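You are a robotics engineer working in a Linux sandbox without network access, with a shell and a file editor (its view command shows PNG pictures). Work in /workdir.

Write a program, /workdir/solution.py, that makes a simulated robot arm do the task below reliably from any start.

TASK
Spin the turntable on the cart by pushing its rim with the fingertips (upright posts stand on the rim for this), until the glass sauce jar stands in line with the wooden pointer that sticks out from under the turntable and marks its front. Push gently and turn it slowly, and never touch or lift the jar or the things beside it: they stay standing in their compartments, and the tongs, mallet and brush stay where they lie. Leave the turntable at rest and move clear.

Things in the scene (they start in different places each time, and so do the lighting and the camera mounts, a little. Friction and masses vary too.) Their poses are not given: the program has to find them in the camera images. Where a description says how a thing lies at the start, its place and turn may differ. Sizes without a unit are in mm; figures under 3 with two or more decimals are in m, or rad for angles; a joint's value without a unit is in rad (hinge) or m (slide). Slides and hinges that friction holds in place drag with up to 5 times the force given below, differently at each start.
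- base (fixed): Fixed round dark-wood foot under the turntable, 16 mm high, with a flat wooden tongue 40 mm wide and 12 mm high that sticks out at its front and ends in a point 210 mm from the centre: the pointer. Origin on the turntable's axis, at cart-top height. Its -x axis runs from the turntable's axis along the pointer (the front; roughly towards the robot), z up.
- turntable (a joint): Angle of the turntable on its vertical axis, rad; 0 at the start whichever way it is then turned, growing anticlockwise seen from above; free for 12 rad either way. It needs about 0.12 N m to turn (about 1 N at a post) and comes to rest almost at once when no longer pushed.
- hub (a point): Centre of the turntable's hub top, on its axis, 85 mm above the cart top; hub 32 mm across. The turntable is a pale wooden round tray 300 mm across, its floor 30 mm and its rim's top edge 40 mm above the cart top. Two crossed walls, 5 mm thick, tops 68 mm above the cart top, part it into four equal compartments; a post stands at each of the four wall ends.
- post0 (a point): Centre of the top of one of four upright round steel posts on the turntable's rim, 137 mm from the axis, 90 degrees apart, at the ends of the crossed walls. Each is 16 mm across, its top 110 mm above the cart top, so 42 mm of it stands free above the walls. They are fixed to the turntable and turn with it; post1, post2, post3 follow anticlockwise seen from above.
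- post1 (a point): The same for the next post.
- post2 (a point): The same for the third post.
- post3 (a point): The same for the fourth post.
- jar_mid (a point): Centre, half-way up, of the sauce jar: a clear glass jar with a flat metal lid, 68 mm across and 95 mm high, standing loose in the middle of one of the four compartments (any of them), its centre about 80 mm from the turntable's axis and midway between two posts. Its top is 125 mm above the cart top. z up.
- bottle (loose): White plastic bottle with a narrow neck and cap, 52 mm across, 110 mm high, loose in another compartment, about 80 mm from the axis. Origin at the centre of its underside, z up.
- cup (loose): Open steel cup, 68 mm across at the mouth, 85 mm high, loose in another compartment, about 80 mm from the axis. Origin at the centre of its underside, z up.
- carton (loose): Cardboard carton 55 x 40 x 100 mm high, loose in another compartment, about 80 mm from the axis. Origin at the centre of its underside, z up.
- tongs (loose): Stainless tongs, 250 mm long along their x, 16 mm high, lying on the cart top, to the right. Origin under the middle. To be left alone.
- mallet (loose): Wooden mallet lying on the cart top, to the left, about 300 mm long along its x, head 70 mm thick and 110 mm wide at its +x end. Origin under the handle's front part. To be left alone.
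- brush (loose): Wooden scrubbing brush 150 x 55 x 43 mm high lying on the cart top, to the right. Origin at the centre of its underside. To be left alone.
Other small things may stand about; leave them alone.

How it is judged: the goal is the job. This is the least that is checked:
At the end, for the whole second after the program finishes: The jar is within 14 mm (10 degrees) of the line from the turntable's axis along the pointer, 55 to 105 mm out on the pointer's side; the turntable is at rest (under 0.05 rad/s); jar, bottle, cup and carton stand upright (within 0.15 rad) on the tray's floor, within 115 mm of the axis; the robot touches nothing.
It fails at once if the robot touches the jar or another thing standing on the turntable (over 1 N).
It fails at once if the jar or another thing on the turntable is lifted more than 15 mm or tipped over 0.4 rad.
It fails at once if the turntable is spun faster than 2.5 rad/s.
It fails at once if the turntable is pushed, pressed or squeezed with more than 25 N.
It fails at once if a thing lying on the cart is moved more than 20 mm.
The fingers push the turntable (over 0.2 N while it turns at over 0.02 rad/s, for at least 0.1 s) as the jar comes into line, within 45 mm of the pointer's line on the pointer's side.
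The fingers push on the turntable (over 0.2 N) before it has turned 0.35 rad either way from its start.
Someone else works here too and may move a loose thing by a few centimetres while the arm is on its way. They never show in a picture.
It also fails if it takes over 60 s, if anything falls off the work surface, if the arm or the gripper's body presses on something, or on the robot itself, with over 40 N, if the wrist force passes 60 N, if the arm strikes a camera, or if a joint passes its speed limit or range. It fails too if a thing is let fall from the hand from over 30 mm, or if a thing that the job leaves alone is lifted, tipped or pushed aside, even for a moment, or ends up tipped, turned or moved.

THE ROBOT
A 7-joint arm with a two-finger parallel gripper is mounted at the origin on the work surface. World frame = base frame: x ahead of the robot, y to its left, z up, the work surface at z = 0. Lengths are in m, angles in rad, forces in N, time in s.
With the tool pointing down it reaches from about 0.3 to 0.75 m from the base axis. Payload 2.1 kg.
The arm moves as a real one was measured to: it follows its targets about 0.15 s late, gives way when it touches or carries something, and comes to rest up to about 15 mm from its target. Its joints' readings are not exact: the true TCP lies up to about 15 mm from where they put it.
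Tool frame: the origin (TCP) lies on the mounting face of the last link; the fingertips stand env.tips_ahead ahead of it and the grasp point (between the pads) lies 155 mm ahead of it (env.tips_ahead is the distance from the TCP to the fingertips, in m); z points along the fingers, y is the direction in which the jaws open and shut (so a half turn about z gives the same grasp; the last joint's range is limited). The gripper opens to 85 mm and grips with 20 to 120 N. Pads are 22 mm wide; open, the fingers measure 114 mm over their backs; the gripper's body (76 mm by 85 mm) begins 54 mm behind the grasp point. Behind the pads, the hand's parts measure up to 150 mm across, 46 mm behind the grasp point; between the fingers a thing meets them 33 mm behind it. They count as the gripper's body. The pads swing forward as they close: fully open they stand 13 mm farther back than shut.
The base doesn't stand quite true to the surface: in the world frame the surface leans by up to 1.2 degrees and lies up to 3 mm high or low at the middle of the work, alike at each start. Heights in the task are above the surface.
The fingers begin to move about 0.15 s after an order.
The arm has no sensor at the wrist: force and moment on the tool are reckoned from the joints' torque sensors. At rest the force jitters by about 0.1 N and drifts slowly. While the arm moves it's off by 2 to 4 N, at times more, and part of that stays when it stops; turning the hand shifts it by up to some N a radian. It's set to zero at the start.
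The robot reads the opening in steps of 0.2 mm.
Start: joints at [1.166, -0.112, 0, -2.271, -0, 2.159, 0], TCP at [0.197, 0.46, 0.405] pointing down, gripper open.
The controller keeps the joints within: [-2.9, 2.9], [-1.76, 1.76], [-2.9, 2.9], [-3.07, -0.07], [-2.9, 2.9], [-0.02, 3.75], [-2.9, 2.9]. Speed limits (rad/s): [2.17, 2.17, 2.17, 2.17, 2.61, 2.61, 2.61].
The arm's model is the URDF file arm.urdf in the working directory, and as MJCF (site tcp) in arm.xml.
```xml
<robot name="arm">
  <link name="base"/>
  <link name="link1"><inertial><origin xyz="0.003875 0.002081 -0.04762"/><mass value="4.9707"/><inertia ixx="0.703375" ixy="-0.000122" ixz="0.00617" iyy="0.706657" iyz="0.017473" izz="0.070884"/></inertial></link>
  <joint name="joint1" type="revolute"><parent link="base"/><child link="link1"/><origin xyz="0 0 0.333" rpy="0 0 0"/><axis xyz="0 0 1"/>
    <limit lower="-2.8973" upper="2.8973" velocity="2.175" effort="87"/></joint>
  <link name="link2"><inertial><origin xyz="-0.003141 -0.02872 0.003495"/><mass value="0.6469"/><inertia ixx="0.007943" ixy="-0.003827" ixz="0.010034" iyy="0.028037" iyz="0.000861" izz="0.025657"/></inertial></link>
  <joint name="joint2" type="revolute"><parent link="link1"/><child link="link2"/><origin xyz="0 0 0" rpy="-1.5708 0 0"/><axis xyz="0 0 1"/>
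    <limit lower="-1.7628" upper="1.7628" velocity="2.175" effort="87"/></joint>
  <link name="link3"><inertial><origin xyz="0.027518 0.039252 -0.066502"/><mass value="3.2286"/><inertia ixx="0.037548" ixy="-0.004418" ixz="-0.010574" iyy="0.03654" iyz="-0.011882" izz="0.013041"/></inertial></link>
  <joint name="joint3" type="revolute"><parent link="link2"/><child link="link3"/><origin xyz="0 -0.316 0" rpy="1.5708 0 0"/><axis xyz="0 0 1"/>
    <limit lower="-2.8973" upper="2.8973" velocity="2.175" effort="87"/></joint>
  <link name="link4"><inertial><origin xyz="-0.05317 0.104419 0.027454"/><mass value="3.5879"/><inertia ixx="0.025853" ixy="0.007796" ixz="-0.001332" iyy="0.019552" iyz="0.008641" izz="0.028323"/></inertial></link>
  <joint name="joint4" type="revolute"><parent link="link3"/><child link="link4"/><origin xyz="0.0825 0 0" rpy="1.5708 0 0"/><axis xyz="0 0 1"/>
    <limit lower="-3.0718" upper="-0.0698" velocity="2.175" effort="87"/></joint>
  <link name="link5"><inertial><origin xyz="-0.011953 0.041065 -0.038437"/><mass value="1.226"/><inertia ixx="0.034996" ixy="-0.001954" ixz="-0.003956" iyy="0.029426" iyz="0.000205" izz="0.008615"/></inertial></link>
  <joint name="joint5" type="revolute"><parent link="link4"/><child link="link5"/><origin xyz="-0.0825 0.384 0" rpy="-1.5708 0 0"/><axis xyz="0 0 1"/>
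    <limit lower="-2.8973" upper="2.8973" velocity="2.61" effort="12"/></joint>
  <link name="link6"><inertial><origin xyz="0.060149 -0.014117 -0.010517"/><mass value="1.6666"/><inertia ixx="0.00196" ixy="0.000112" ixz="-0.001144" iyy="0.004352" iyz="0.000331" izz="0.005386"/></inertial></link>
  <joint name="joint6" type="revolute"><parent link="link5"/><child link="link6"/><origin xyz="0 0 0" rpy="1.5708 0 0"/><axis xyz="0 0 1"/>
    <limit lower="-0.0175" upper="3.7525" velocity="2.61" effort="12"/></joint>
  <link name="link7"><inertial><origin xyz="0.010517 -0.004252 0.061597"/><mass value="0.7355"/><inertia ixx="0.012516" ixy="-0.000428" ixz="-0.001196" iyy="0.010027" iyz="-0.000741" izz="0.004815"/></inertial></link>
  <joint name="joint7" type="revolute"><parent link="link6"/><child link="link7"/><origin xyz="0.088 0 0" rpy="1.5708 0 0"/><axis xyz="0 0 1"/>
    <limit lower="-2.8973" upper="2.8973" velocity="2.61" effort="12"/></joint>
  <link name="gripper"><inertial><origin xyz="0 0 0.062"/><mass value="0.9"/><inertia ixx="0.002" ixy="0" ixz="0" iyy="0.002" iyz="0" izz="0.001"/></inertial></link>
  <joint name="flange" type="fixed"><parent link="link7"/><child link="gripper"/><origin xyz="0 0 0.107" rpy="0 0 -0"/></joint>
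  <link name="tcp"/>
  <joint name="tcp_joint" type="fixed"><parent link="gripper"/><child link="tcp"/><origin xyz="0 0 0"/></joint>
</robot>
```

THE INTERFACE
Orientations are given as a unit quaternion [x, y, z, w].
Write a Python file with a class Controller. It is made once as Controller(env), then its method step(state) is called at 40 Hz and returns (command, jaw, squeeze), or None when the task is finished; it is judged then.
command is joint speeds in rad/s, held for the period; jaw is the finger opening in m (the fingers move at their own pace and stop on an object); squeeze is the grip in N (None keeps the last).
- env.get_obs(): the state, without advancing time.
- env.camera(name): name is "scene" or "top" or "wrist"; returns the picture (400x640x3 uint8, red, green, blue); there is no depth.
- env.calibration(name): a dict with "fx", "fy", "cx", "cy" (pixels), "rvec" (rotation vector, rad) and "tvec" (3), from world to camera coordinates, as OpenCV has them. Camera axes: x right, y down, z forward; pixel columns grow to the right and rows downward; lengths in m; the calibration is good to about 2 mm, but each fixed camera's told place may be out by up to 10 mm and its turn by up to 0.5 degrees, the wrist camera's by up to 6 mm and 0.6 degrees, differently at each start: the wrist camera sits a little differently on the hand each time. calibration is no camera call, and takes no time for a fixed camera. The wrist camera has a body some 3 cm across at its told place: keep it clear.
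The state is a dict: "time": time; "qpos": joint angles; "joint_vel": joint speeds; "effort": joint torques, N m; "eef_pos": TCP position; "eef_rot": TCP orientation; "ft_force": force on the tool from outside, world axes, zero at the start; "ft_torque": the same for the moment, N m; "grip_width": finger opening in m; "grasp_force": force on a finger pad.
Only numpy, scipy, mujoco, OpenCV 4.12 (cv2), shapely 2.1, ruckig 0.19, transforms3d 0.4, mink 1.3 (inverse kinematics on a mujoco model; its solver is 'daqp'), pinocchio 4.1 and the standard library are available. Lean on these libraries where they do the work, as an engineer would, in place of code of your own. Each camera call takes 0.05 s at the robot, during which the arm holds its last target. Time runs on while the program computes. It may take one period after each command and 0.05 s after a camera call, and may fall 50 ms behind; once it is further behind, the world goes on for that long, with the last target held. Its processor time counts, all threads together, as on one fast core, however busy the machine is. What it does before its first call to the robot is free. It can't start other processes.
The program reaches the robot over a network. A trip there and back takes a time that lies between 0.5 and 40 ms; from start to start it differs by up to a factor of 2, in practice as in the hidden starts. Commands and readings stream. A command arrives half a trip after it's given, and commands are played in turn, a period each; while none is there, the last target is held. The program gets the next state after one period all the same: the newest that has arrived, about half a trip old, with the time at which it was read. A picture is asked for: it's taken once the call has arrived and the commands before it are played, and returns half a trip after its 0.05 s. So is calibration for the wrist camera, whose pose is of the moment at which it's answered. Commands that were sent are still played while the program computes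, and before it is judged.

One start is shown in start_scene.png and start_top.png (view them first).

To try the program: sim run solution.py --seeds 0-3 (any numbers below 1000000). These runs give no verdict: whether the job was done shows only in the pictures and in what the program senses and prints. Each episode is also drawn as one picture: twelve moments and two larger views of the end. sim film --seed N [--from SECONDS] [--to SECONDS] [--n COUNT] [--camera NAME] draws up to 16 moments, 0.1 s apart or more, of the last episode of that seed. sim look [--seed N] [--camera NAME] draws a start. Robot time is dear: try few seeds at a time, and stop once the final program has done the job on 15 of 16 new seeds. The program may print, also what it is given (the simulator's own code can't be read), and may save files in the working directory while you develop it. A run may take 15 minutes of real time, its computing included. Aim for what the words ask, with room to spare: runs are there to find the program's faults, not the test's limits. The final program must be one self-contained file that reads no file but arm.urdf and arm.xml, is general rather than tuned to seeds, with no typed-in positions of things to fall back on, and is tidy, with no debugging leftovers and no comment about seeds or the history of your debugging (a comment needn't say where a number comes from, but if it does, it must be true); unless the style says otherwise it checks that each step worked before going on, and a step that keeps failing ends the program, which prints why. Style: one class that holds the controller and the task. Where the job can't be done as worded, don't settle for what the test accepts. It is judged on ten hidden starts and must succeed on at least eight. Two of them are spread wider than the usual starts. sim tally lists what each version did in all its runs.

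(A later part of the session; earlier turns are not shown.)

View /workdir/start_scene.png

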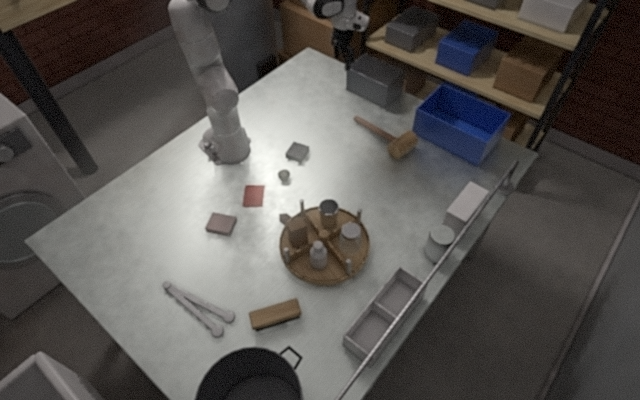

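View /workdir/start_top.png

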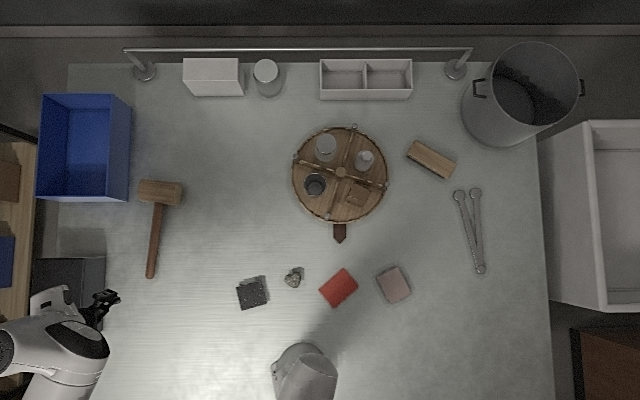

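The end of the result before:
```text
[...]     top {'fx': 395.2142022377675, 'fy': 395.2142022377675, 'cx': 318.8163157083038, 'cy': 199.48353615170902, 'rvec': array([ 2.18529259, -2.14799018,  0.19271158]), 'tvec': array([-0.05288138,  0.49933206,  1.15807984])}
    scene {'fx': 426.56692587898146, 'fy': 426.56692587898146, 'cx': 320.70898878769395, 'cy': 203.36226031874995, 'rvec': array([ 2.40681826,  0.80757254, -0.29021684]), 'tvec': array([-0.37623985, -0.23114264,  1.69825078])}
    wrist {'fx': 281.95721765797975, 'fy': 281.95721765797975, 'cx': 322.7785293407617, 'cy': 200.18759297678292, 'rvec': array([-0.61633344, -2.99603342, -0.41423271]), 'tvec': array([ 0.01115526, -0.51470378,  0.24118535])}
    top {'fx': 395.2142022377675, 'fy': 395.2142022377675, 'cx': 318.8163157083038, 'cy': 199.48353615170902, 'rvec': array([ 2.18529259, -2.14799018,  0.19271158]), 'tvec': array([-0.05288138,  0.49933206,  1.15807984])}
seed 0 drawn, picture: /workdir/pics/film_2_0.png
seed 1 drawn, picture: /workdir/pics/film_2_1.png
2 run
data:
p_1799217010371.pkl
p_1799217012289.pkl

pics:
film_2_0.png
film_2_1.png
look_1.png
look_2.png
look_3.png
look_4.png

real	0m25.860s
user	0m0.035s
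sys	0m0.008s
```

```bash
cd /workdir; cat > dev/v1.py <<'E'
import pickle,glob,cv2,numpy as np
from scipy.spatial.transform import Rotation as R
np.set_printoptions(precision=4,suppress=True)
for k,f in enumerate(sorted(glob.glob('data/p_*'))):
    rec,log=pickle.load(open(f,'rb'))
    for r in rec:
        c=r['cal'];Rc=R.from_rotvec(c['rvec']).as_matrix();C=-Rc.T@c['tvec']
        if r['name']=='wrist':
            Rt=R.from_quat(r['st']['eef_rot']).as_matrix();p=r['st']['eef_pos']
            print(p,Rt.T@(C-p),(Rt.T@Rc.T).ravel(),r['st']['qpos']-r['q'],r['st']['ft_force'],r['st']['grip_width'])
        else: print(r['name'],C)
    ims=[rec[i]['im'][...,::-1] for i in (0,4,7,8,10,11)]
    cv2.imwrite(f'/tmp/p{k}.png',np.vstack([np.hstack(ims[i:i+2]) for i in (0,2,4)]))
E
python dev/v1.py
```

View /tmp/p0.png

View /tmp/p1.png

```text
top [ 0.3341 -0.0001  1.2172]
scene [ 1.0401 -0.6947  1.2308]
[0.197  0.4598 0.404 ] [-0.0702  0.0117  0.0324] [ 0.0009  0.9622  0.2725 -1.      0.001  -0.     -0.0003 -0.2725  0.9622] [ 0. -0. -0.  0.  0.  0. -0.] [-0.0192  0.0774  0.0437] 0.085462
top [ 0.3341 -0.0001  1.2172]
[ 0.455  -0.0001  0.4477] [-0.0702  0.0117  0.0323] [ 0.001   0.9621  0.2726 -1.      0.001  -0.     -0.0003 -0.2726  0.9621] [ 0.0165  0.0146 -0.0161  0.0054  0.      0.0205 -0.0116] [-5.2952  1.3466  0.0007] 0.0
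top [ 0.3341 -0.0001  1.2172]
scene [ 1.0401 -0.6947  1.2308]
[ 0.5493 -0.      0.4466] [-0.0702  0.0117  0.0324] [ 0.001   0.9621  0.2725 -1.      0.001  -0.     -0.0003 -0.2725  0.9621] [ 0.0159 -0.0048 -0.0159 -0.0199  0.      0.0365 -0.0117] [-5.3708  0.6578  0.7294] 0.0
[ 0.4224 -0.      0.3689] [-0.0702  0.0117  0.0323] [ 0.001   0.9621  0.2726 -1.      0.001  -0.     -0.0003 -0.2726  0.9621] [ 0.0156  0.014  -0.016   0.0163 -0.     -0.0258 -0.0117] [-5.1374 -0.3902  0.3563] 0.0
top [ 0.3341 -0.0001  1.2172]
[ 0.5463 -0.1382  0.3682] [-0.0702  0.0117  0.0323] [ 0.001   0.9621  0.2726 -1.      0.001  -0.     -0.0003 -0.2726  0.9621] [ 0.0165 -0.0124 -0.0153 -0.0264 -0.      0.0332  0.0184] [2.1227 2.1557 0.2914] 0.0
top [ 0.3341 -0.0001  1.2172]
top [ 0.3397 -0.022   1.2389]
scene [ 1.0542 -0.7165  1.2345]
[0.197  0.4597 0.404 ] [-0.0702  0.0117  0.0323] [ 0.0009  0.9621  0.2726 -1.      0.001  -0.     -0.0003 -0.2726  0.9621] [ 0.  0. -0. -0. -0.  0. -0.] [-0.0612  0.0302 -0.0061] 0.085462
top [ 0.3397 -0.022   1.2389]
[ 0.455  -0.0001  0.4477] [-0.0702  0.0117  0.0323] [ 0.0009  0.9621  0.2726 -1.      0.001  -0.     -0.0003 -0.2726  0.9621] [ 0.0165  0.0146 -0.0162  0.0053 -0.      0.0205 -0.0117] [ 6.1065 -5.2107 -0.6692] 0.0
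top [ 0.3397 -0.022   1.2389]
scene [ 1.0542 -0.7165  1.2345]
[ 0.5493 -0.0001  0.4465] [-0.0702  0.0117  0.0323] [ 0.0009  0.9621  0.2726 -1.      0.001  -0.     -0.0003 -0.2726  0.9621] [ 0.0159 -0.0048 -0.016  -0.0199  0.      0.0365 -0.0117] [ 4.7805 -5.8257 -0.1842] 0.0
[ 0.4224 -0.0001  0.3689] [-0.0702  0.0117  0.0323] [ 0.0009  0.9621  0.2726 -1.      0.001  -0.     -0.0003 -0.2726  0.9621] [ 0.0156  0.014  -0.016   0.0162 -0.     -0.0258 -0.0117] [ 6.0663 -5.0984 -0.9804] 0.0
top [ 0.3397 -0.022   1.2389]
[ 0.5463 -0.1382  0.3682] [-0.0702  0.0117  0.0323] [ 0.0009  0.9621  0.2726 -1.      0.001  -0.     -0.0003 -0.2726  0.9621] [ 0.0165 -0.0124 -0.0153 -0.0264 -0.      0.0332  0.0184] [-3.4666  0.7003  0.0859] 0.0
top [ 0.3397 -0.022   1.2389]
```

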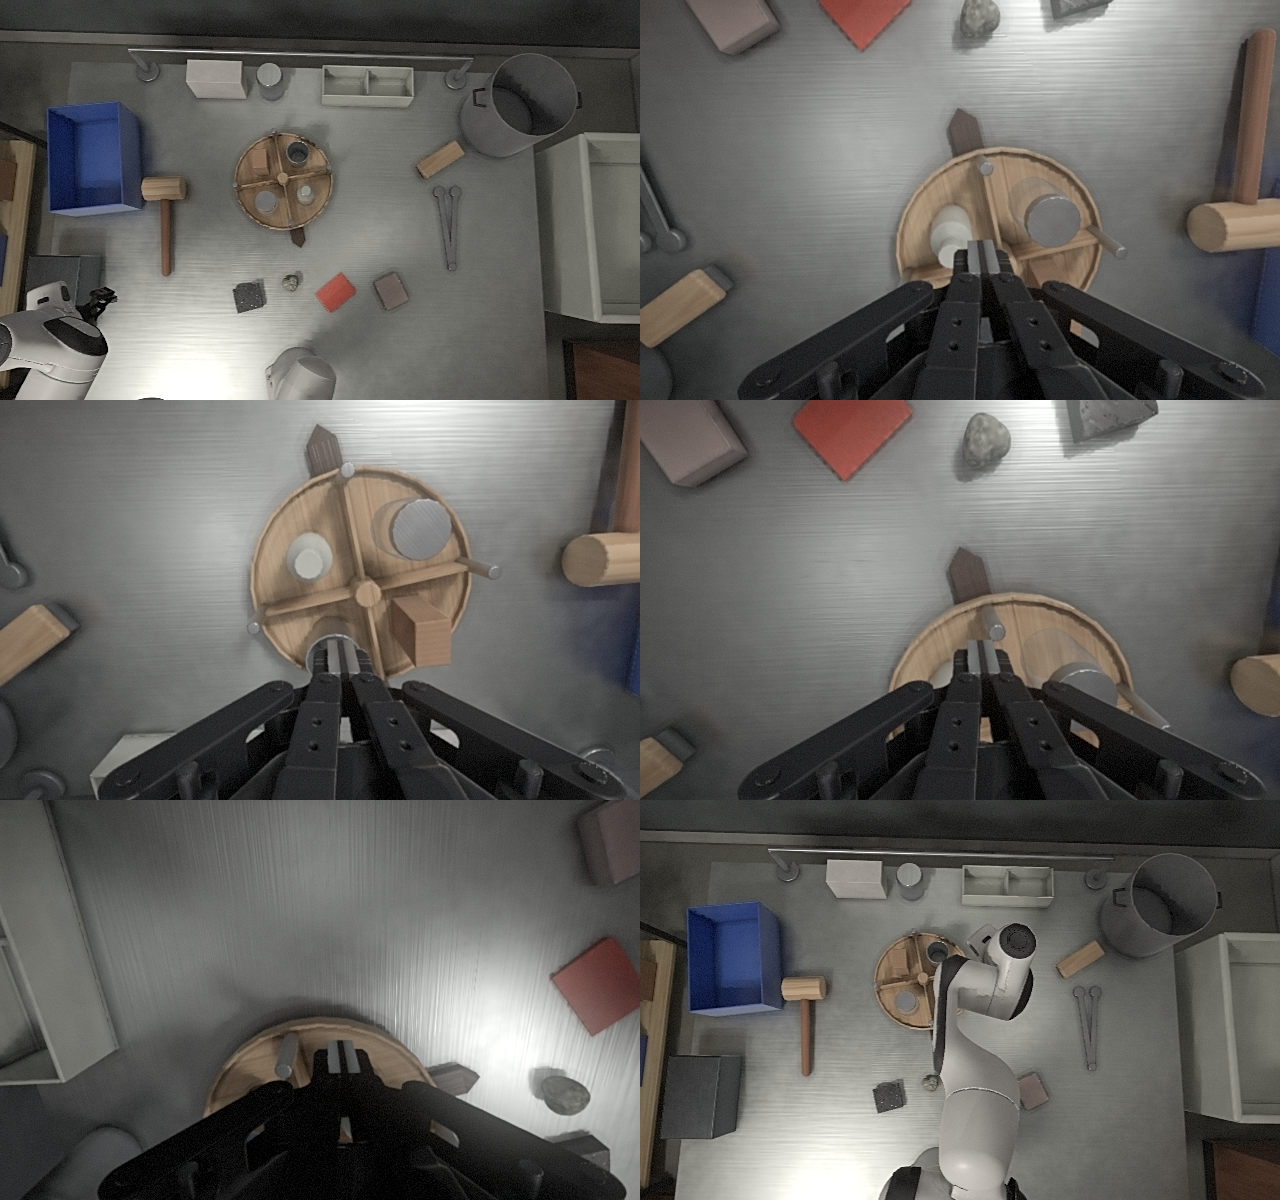

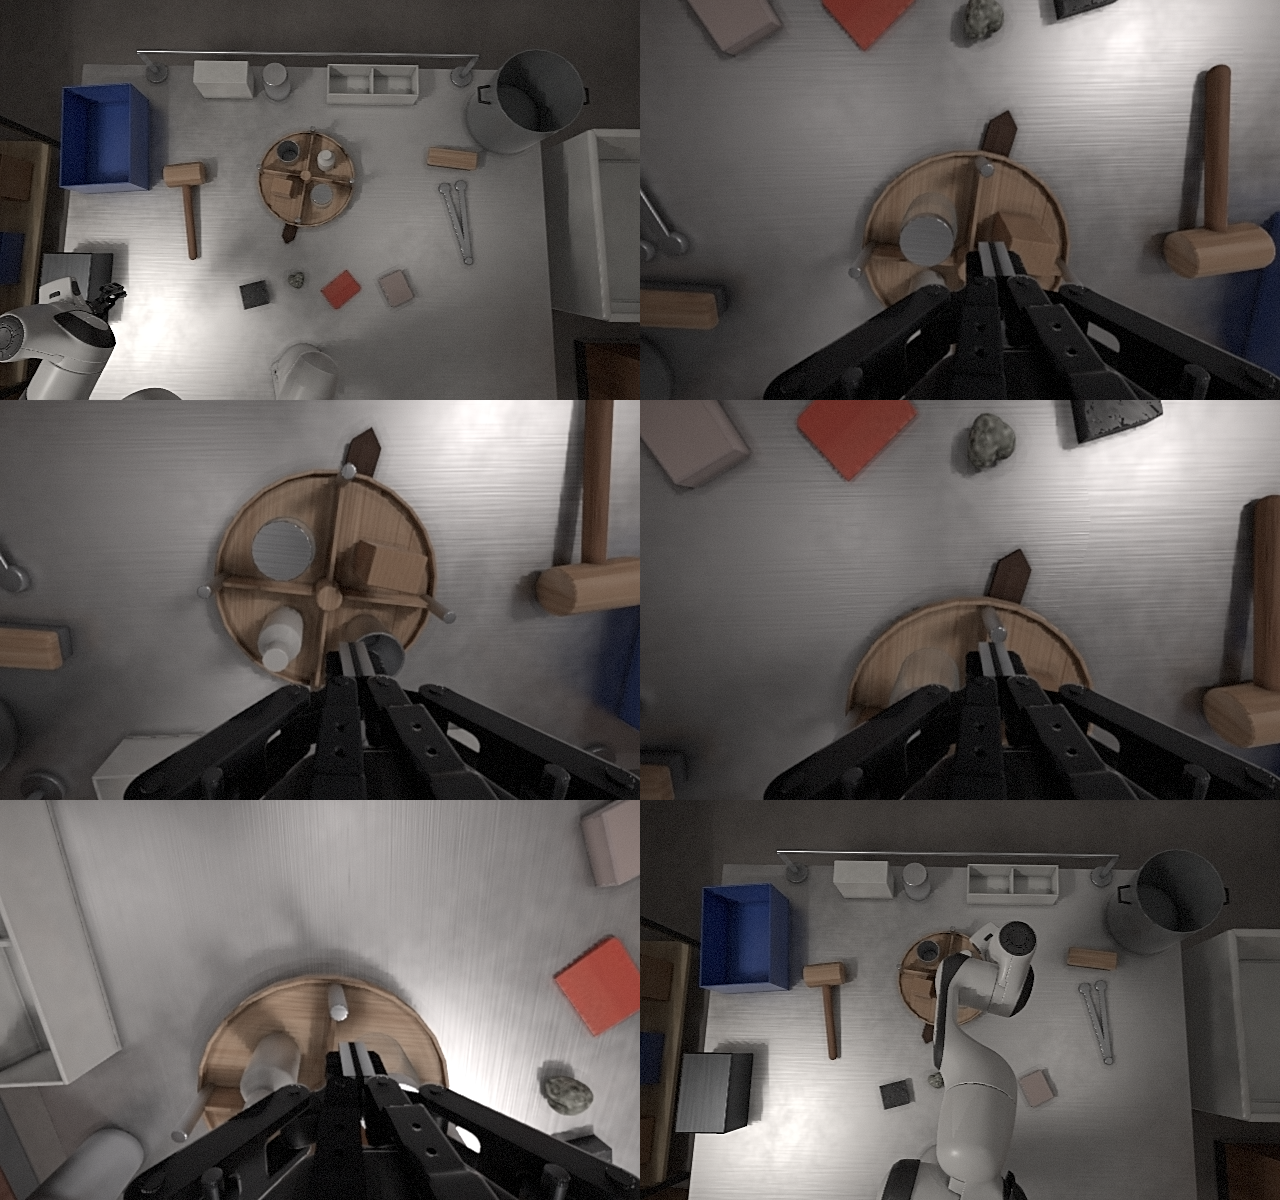

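```bash
cd /workdir; cat > dev/v2.py <<'E'
import pickle,glob,cv2,numpy as np
from scipy.spatial.transform import Rotation as R
np.set_printoptions(precision=4,suppress=True,linewidth=160)
A=[];B=[]
for k,f in enumerate(sorted(glob.glob('data/p_*'))):
    rec,log=pickle.load(open(f,'rb'))
    A.append(cv2.resize(rec[7]['im'][10:310,195:515,::-1],None,fx=3,fy=3,interpolation=cv2.INTER_CUBIC))
    B.append(np.hstack([cv2.resize((255*(rec[i]['im'][215:315,290:410,::-1]/255.)**.6).astype('u1'),None,fx=5,fy=5,interpolation=cv2.INTER_CUBIC) for i in (4,8,10)]))
cv2.imwrite('/tmp/a.png',np.hstack(A));cv2.imwrite('/tmp/b.png',np.vstack(B))
for st,q in log[::8]: print('%.2f'%st['time'],q,st['qpos']-q,st['ft_force'].round(1))
E
python dev/v2.py
```

View /tmp/a.png

View /tmp/b.png

```text
0.00 [ 1.166  -0.11    0.     -2.2706 -0.      2.1592  0.    ] [ 0.  0.  0.  0. -0.  0.  0.] [0. 0. 0.]
0.42 [ 1.1616 -0.1108  0.     -2.2709 -0.      2.1588  0.    ] [ 0.0044  0.0008 -0.      0.0003 -0.      0.0004 -0.    ] [-0.1 -0.1 -0. ]
0.62 [ 1.1395 -0.1145  0.     -2.2725 -0.      2.1566  0.    ] [ 0.0248  0.0045 -0.      0.0019  0.      0.0026 -0.    ] [-0.5 -0.  -0.1]
0.82 [ 1.0908 -0.1228  0.     -2.276  -0.      2.1519  0.    ] [ 0.0495  0.0128 -0.0011  0.0054 -0.      0.0074 -0.    ] [-1.2  1.3  0.2]
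1.02 [ 1.0125 -0.1361  0.     -2.2816  0.      2.1443  0.    ] [ 0.0756  0.0257 -0.0047  0.0109  0.      0.015  -0.    ] [-0.3  0.9 -0.7]
1.22 [ 0.9067 -0.1541  0.     -2.2891  0.      2.1339  0.    ] [ 0.1006  0.0367 -0.0085  0.0184  0.      0.0253 -0.0001] [ 1.2  1.  -0.8]
1.42 [ 0.7789 -0.1758  0.     -2.2982  0.      2.1215  0.    ] [ 0.12    0.0425 -0.0124  0.0225 -0.      0.0298 -0.0021] [ 0.8  1.6 -1.1]
1.62 [ 0.6375 -0.1998  0.     -2.3083  0.      2.1077  0.    ] [ 0.1317  0.0446 -0.0156  0.0237 -0.      0.0302 -0.0068] [ 2.9 -0.1 -0.3]
1.82 [ 0.4923 -0.2245  0.     -2.3186  0.      2.0935  0.    ] [ 0.1352  0.0449 -0.018   0.024   0.      0.0299 -0.0102] [ 3.9 -0.9 -0.7]
2.02 [ 0.3534 -0.2481  0.     -2.3285  0.      2.08    0.    ] [ 0.1297  0.0433 -0.0194  0.0232 -0.      0.029  -0.0115] [ 3.4 -1.1 -0.6]
2.22 [ 0.2305 -0.269   0.     -2.3373  0.      2.068  -0.    ] [ 0.1159  0.0398 -0.0197  0.021   0.      0.0276 -0.0117] [ 3.3 -2.8 -1. ]
2.42 [ 0.1311 -0.2859  0.     -2.3444  0.      2.0583 -0.    ] [ 0.0958  0.0345 -0.0197  0.0178  0.      0.0259 -0.0117] [ 5.1 -3.7 -0.6]
2.62 [ 0.0603 -0.298   0.     -2.3494  0.      2.0514 -0.    ] [ 0.0722  0.0284 -0.0197  0.0141  0.      0.024  -0.0117] [ 6.  -4.2 -0.3]
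2.82 [ 0.0187 -0.3051  0.     -2.3524  0.      2.0473 -0.    ] [ 0.0485  0.0224 -0.0197  0.0104  0.      0.0223 -0.0117] [ 5.4 -5.2 -0.1]
3.02 [ 0.0021 -0.3079  0.     -2.3536  0.      2.0457 -0.    ] [ 0.029   0.0175 -0.0197  0.0075  0.      0.021  -0.0117] [ 5.9 -5.  -0.7]
3.22 [-0.     -0.3082  0.     -2.3537  0.      2.0455 -0.    ] [ 0.018   0.0149 -0.0184  0.0057 -0.      0.0205 -0.0116] [ 6.7 -5.3 -0.8]
3.42 [-0.     -0.3082  0.     -2.3537  0.      2.0455 -0.    ] [ 0.0166  0.0147 -0.0165  0.0053  0.      0.0205 -0.0117] [ 6.4 -5.2 -0.7]
3.62 [-0.     -0.3082  0.     -2.3537  0.      2.0455 -0.    ] [ 0.0165  0.0146 -0.0162  0.0053 -0.      0.0205 -0.0117] [ 6.1 -5.2 -0.6]
3.82 [-0.     -0.3082  0.     -2.3537  0.      2.0455 -0.    ] [ 0.0165  0.0146 -0.0162  0.0053 -0.      0.0205 -0.0117] [ 6.2 -5.1 -0.6]
4.17 [-0.     -0.2845  0.     -2.328   0.      2.0435 -0.    ] [ 0.0165 -0.0091 -0.0161 -0.0205 -0.      0.0225 -0.0117] [ 6.1 -5.1 -0.6]
4.38 [-0.     -0.1993  0.     -2.2357 -0.      2.0364 -0.    ] [ 0.0165 -0.0923 -0.0161 -0.1071  0.      0.0296 -0.0117] [ 4.2 -5.4 -1.7]
4.58 [-0.     -0.0899  0.     -2.1171 -0.      2.0273 -0.    ] [ 0.0165 -0.1483 -0.016  -0.1559 -0.      0.0387 -0.0117] [ 4.2 -5.3 -0.2]
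4.78 [-0.     -0.0192  0.     -2.0405 -0.      2.0214 -0.    ] [ 0.0164 -0.1037 -0.016  -0.1171 -0.      0.0446 -0.0117] [ 5.3 -6.1 -0. ]
4.97 [-0.     -0.007   0.     -2.0273 -0.      2.0203  0.    ] [ 0.0161 -0.0243 -0.016  -0.0447 -0.      0.0457 -0.0117] [ 5.2 -5.4 -1.5]
5.17 [-0.     -0.007   0.     -2.0273 -0.      2.0203  0.    ] [ 0.0159 -0.0048 -0.016  -0.0225 -0.      0.0406 -0.0117] [ 4.4 -5.9  0. ]
5.38 [-0.     -0.007   0.     -2.0273 -0.      2.0203  0.    ] [ 0.0159 -0.0048 -0.016  -0.0199 -0.      0.0369 -0.0117] [ 4.7 -5.7 -0.2]
5.58 [-0.     -0.007   0.     -2.0273 -0.      2.0204  0.    ] [ 0.0159 -0.0048 -0.016  -0.0199  0.      0.0366 -0.0117] [ 4.8 -5.9 -0.4]
5.83 [-0.     -0.0149  0.     -2.0417 -0.      2.0268 -0.    ] [ 0.0159  0.0031 -0.016  -0.0055  0.      0.0299 -0.0117] [ 4.8 -5.9 -0.2]
6.03 [-0.     -0.0491  0.     -2.1041 -0.      2.055  -0.    ] [ 0.0159  0.0374 -0.016   0.0557  0.     -0.0021 -0.0117] [ 5.4 -5.4  0.5]
6.22 [-0.     -0.11    0.     -2.2151 -0.      2.1051 -0.    ] [ 0.0158  0.0859 -0.016   0.1285 -0.     -0.0522 -0.0117] [ 6.9 -6.5 -0.5]
6.42 [-0.     -0.1833  0.     -2.3486 -0.      2.1653 -0.    ] [ 0.0157  0.1085 -0.016   0.1663  0.     -0.0983 -0.0117] [ 5.7 -5.4  0.3]
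6.62 [-0.     -0.249   0.     -2.4684 -0.      2.2194 -0.    ] [ 0.0157  0.1013 -0.016   0.1514  0.     -0.0967 -0.0117] [ 5.4 -5.2 -0.1]
6.83 [-0.     -0.2906  0.     -2.5442  0.      2.2536 -0.    ] [ 0.0156  0.0731 -0.016   0.1013  0.     -0.0725 -0.0117] [ 5.3 -5.1 -1.1]
7.03 [-0.     -0.3039  0.     -2.5684  0.      2.2645 -0.    ] [ 0.0156  0.0367 -0.016   0.0445 -0.     -0.0436 -0.0117] [ 5.  -5.9 -1.7]
7.22 [-0.     -0.3042  0.     -2.5691  0.      2.2648 -0.    ] [ 0.0157  0.0159 -0.016   0.0174  0.     -0.0283 -0.0117] [ 5.5 -4.7 -0.5]
7.42 [-0.     -0.3042  0.     -2.5691  0.      2.2648 -0.    ] [ 0.0156  0.014  -0.016   0.0163  0.     -0.0259 -0.0117] [ 5.9 -5.1 -1. ]
7.62 [-0.     -0.3042  0.     -2.5691  0.      2.2648 -0.    ] [ 0.0156  0.014  -0.016   0.0163  0.     -0.0258 -0.0117] [ 6.  -5.1 -0.9]
7.93 [-0.0003 -0.3037  0.     -2.5685  0.      2.2647 -0.0021] [ 0.0159  0.0135 -0.016   0.0157 -0.     -0.0257 -0.0095] [ 6.1 -5.1 -0.9]
8.13 [-0.0045 -0.2966  0.     -2.5603  0.      2.2637 -0.0326] [ 0.0199  0.0063 -0.016   0.0075 -0.     -0.0241  0.0209] [ 6.1 -5.  -0.9]
8.33 [-0.0165 -0.2761  0.     -2.5367  0.      2.2606 -0.1199] [ 0.0292 -0.0141 -0.016  -0.0161  0.     -0.0163  0.0975] [ 5.3 -5.4  0.1]
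8.53 [-0.0374 -0.2401  0.     -2.4953 -0.      2.2552 -0.2732] [ 0.0365 -0.0488 -0.016  -0.0512 -0.     -0.0055  0.1692] [ 5.2 -3.7 -1. ]
8.73 [-0.0666 -0.1902  0.     -2.4379 -0.      2.2477 -0.486 ] [ 0.0423 -0.0756 -0.016  -0.0753 -0.      0.002   0.2314] [ 5.  -3.1 -0.3]
8.93 [-0.1014 -0.1304  0.     -2.3691 -0.      2.2387 -0.7405] [ 0.0463 -0.0846 -0.016  -0.0889  0.      0.011   0.2765] [ 3.  -2.5 -0.3]
9.13 [-0.1386 -0.0667  0.     -2.2958 -0.      2.2291 -1.0122] [ 0.0472 -0.0857 -0.016  -0.095  -0.      0.0206  0.2967] [ 2.6 -0.8 -0.1]
9.33 [-0.1744 -0.0054  0.     -2.2253 -0.      2.2199 -1.2735] [ 0.045  -0.0814 -0.016  -0.0949  0.      0.0298  0.2891] [ 2.1  0.4 -0.2]
9.53 [-0.2053  0.0475  0.     -2.1644 -0.      2.2119 -1.4987] [ 0.0402 -0.0711 -0.016  -0.0879  0.      0.0377  0.2549] [ 0.7  0.1 -0.2]
9.73 [-0.2285  0.0872  0.     -2.1187 -0.      2.206  -1.668 ] [ 0.0334 -0.0558 -0.016  -0.075  -0.      0.0437  0.1995] [-0.8  0.1 -0.4]
9.93 [-0.2426  0.1115  0.     -2.0908 -0.      2.2023 -1.7716] [ 0.026  -0.0387 -0.016  -0.0579  0.      0.0442  0.1333] [-3.  0.  1.]
10.13 [-0.2485  0.1216  0.     -2.0792 -0.      2.2008 -1.8144] [ 0.0197 -0.0233 -0.016  -0.0401  0.      0.0392  0.0703] [-2.3  1.5  0.2]
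10.33 [-0.2493  0.1229  0.     -2.0777 -0.      2.2006 -1.82  ] [ 0.0166 -0.0137 -0.016  -0.0287 -0.      0.0352  0.0297] [-3.   0.3 -0. ]
10.53 [-0.2493  0.1229  0.     -2.0777 -0.      2.2006 -1.82  ] [ 0.0165 -0.0124 -0.0155 -0.0265  0.      0.0335  0.0199] [-3.5  0.7 -0.1]
10.73 [-0.2493  0.1229  0.     -2.0777 -0.      2.2006 -1.82  ] [ 0.0165 -0.0124 -0.0153 -0.0264  0.      0.0333  0.0186] [-3.5  0.6  0. ]
```

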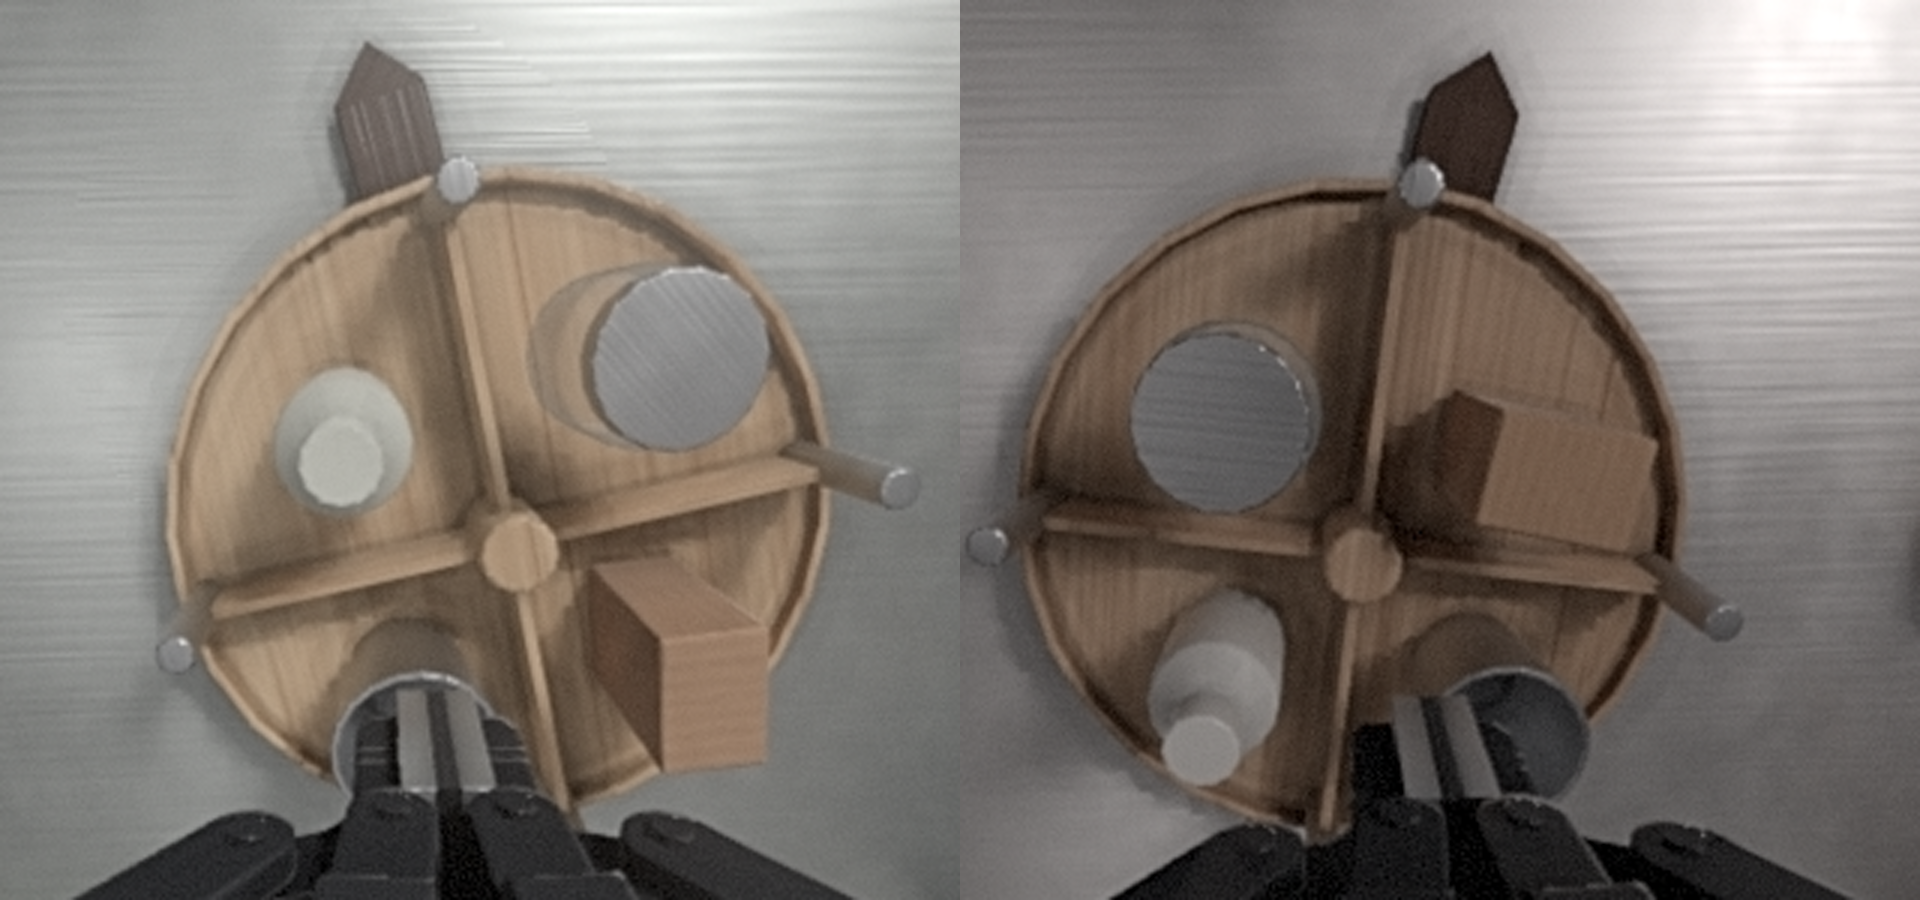

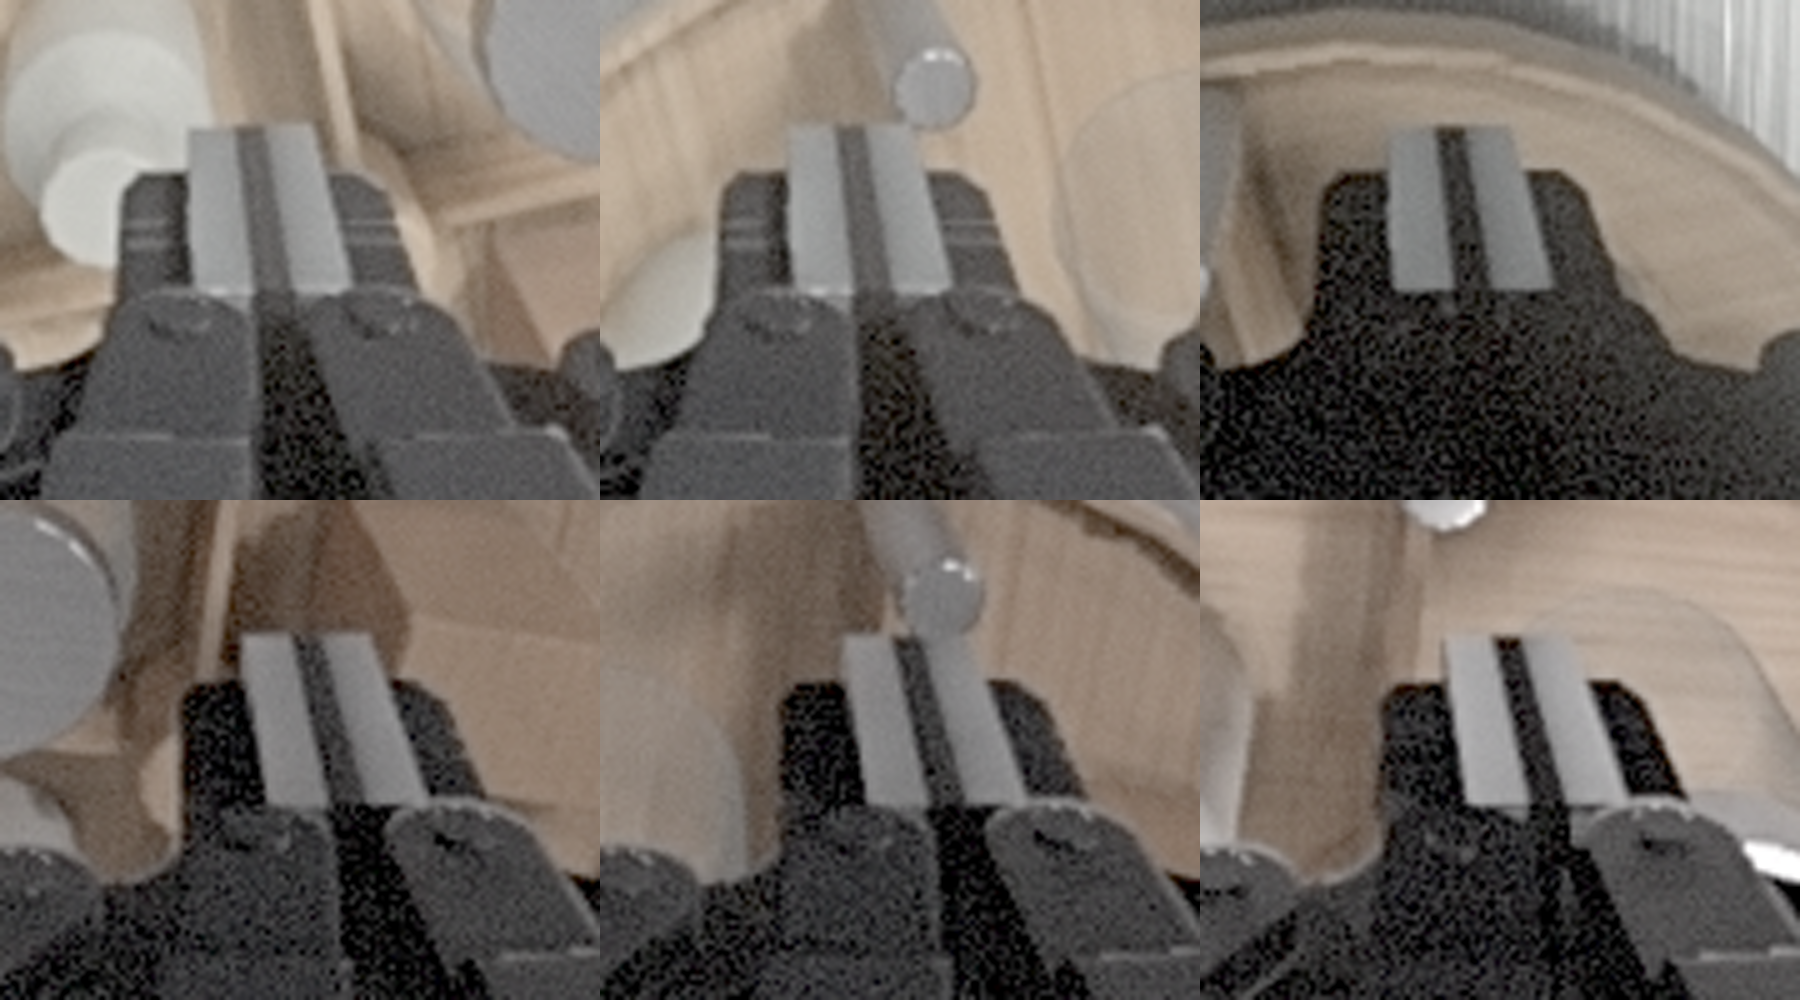

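```bash
cd /workdir; python -c "
import pickle,glob,cv2,numpy as np
B=[]
for k,f in enumerate(sorted(glob.glob('data/p_*'))):
    rec,log=pickle.load(open(f,'rb'))
    B.append(cv2.resize((255*(rec[2]['im'][220:400,120:570,::-1]/255.)**.5).astype('u1'),None,fx=4,fy=4,interpolation=cv2.INTER_CUBIC))
cv2.imwrite('/tmp/b.png',np.vstack(B))"
```

View /tmp/b.png

View /workdir/pics/film_2_0.png

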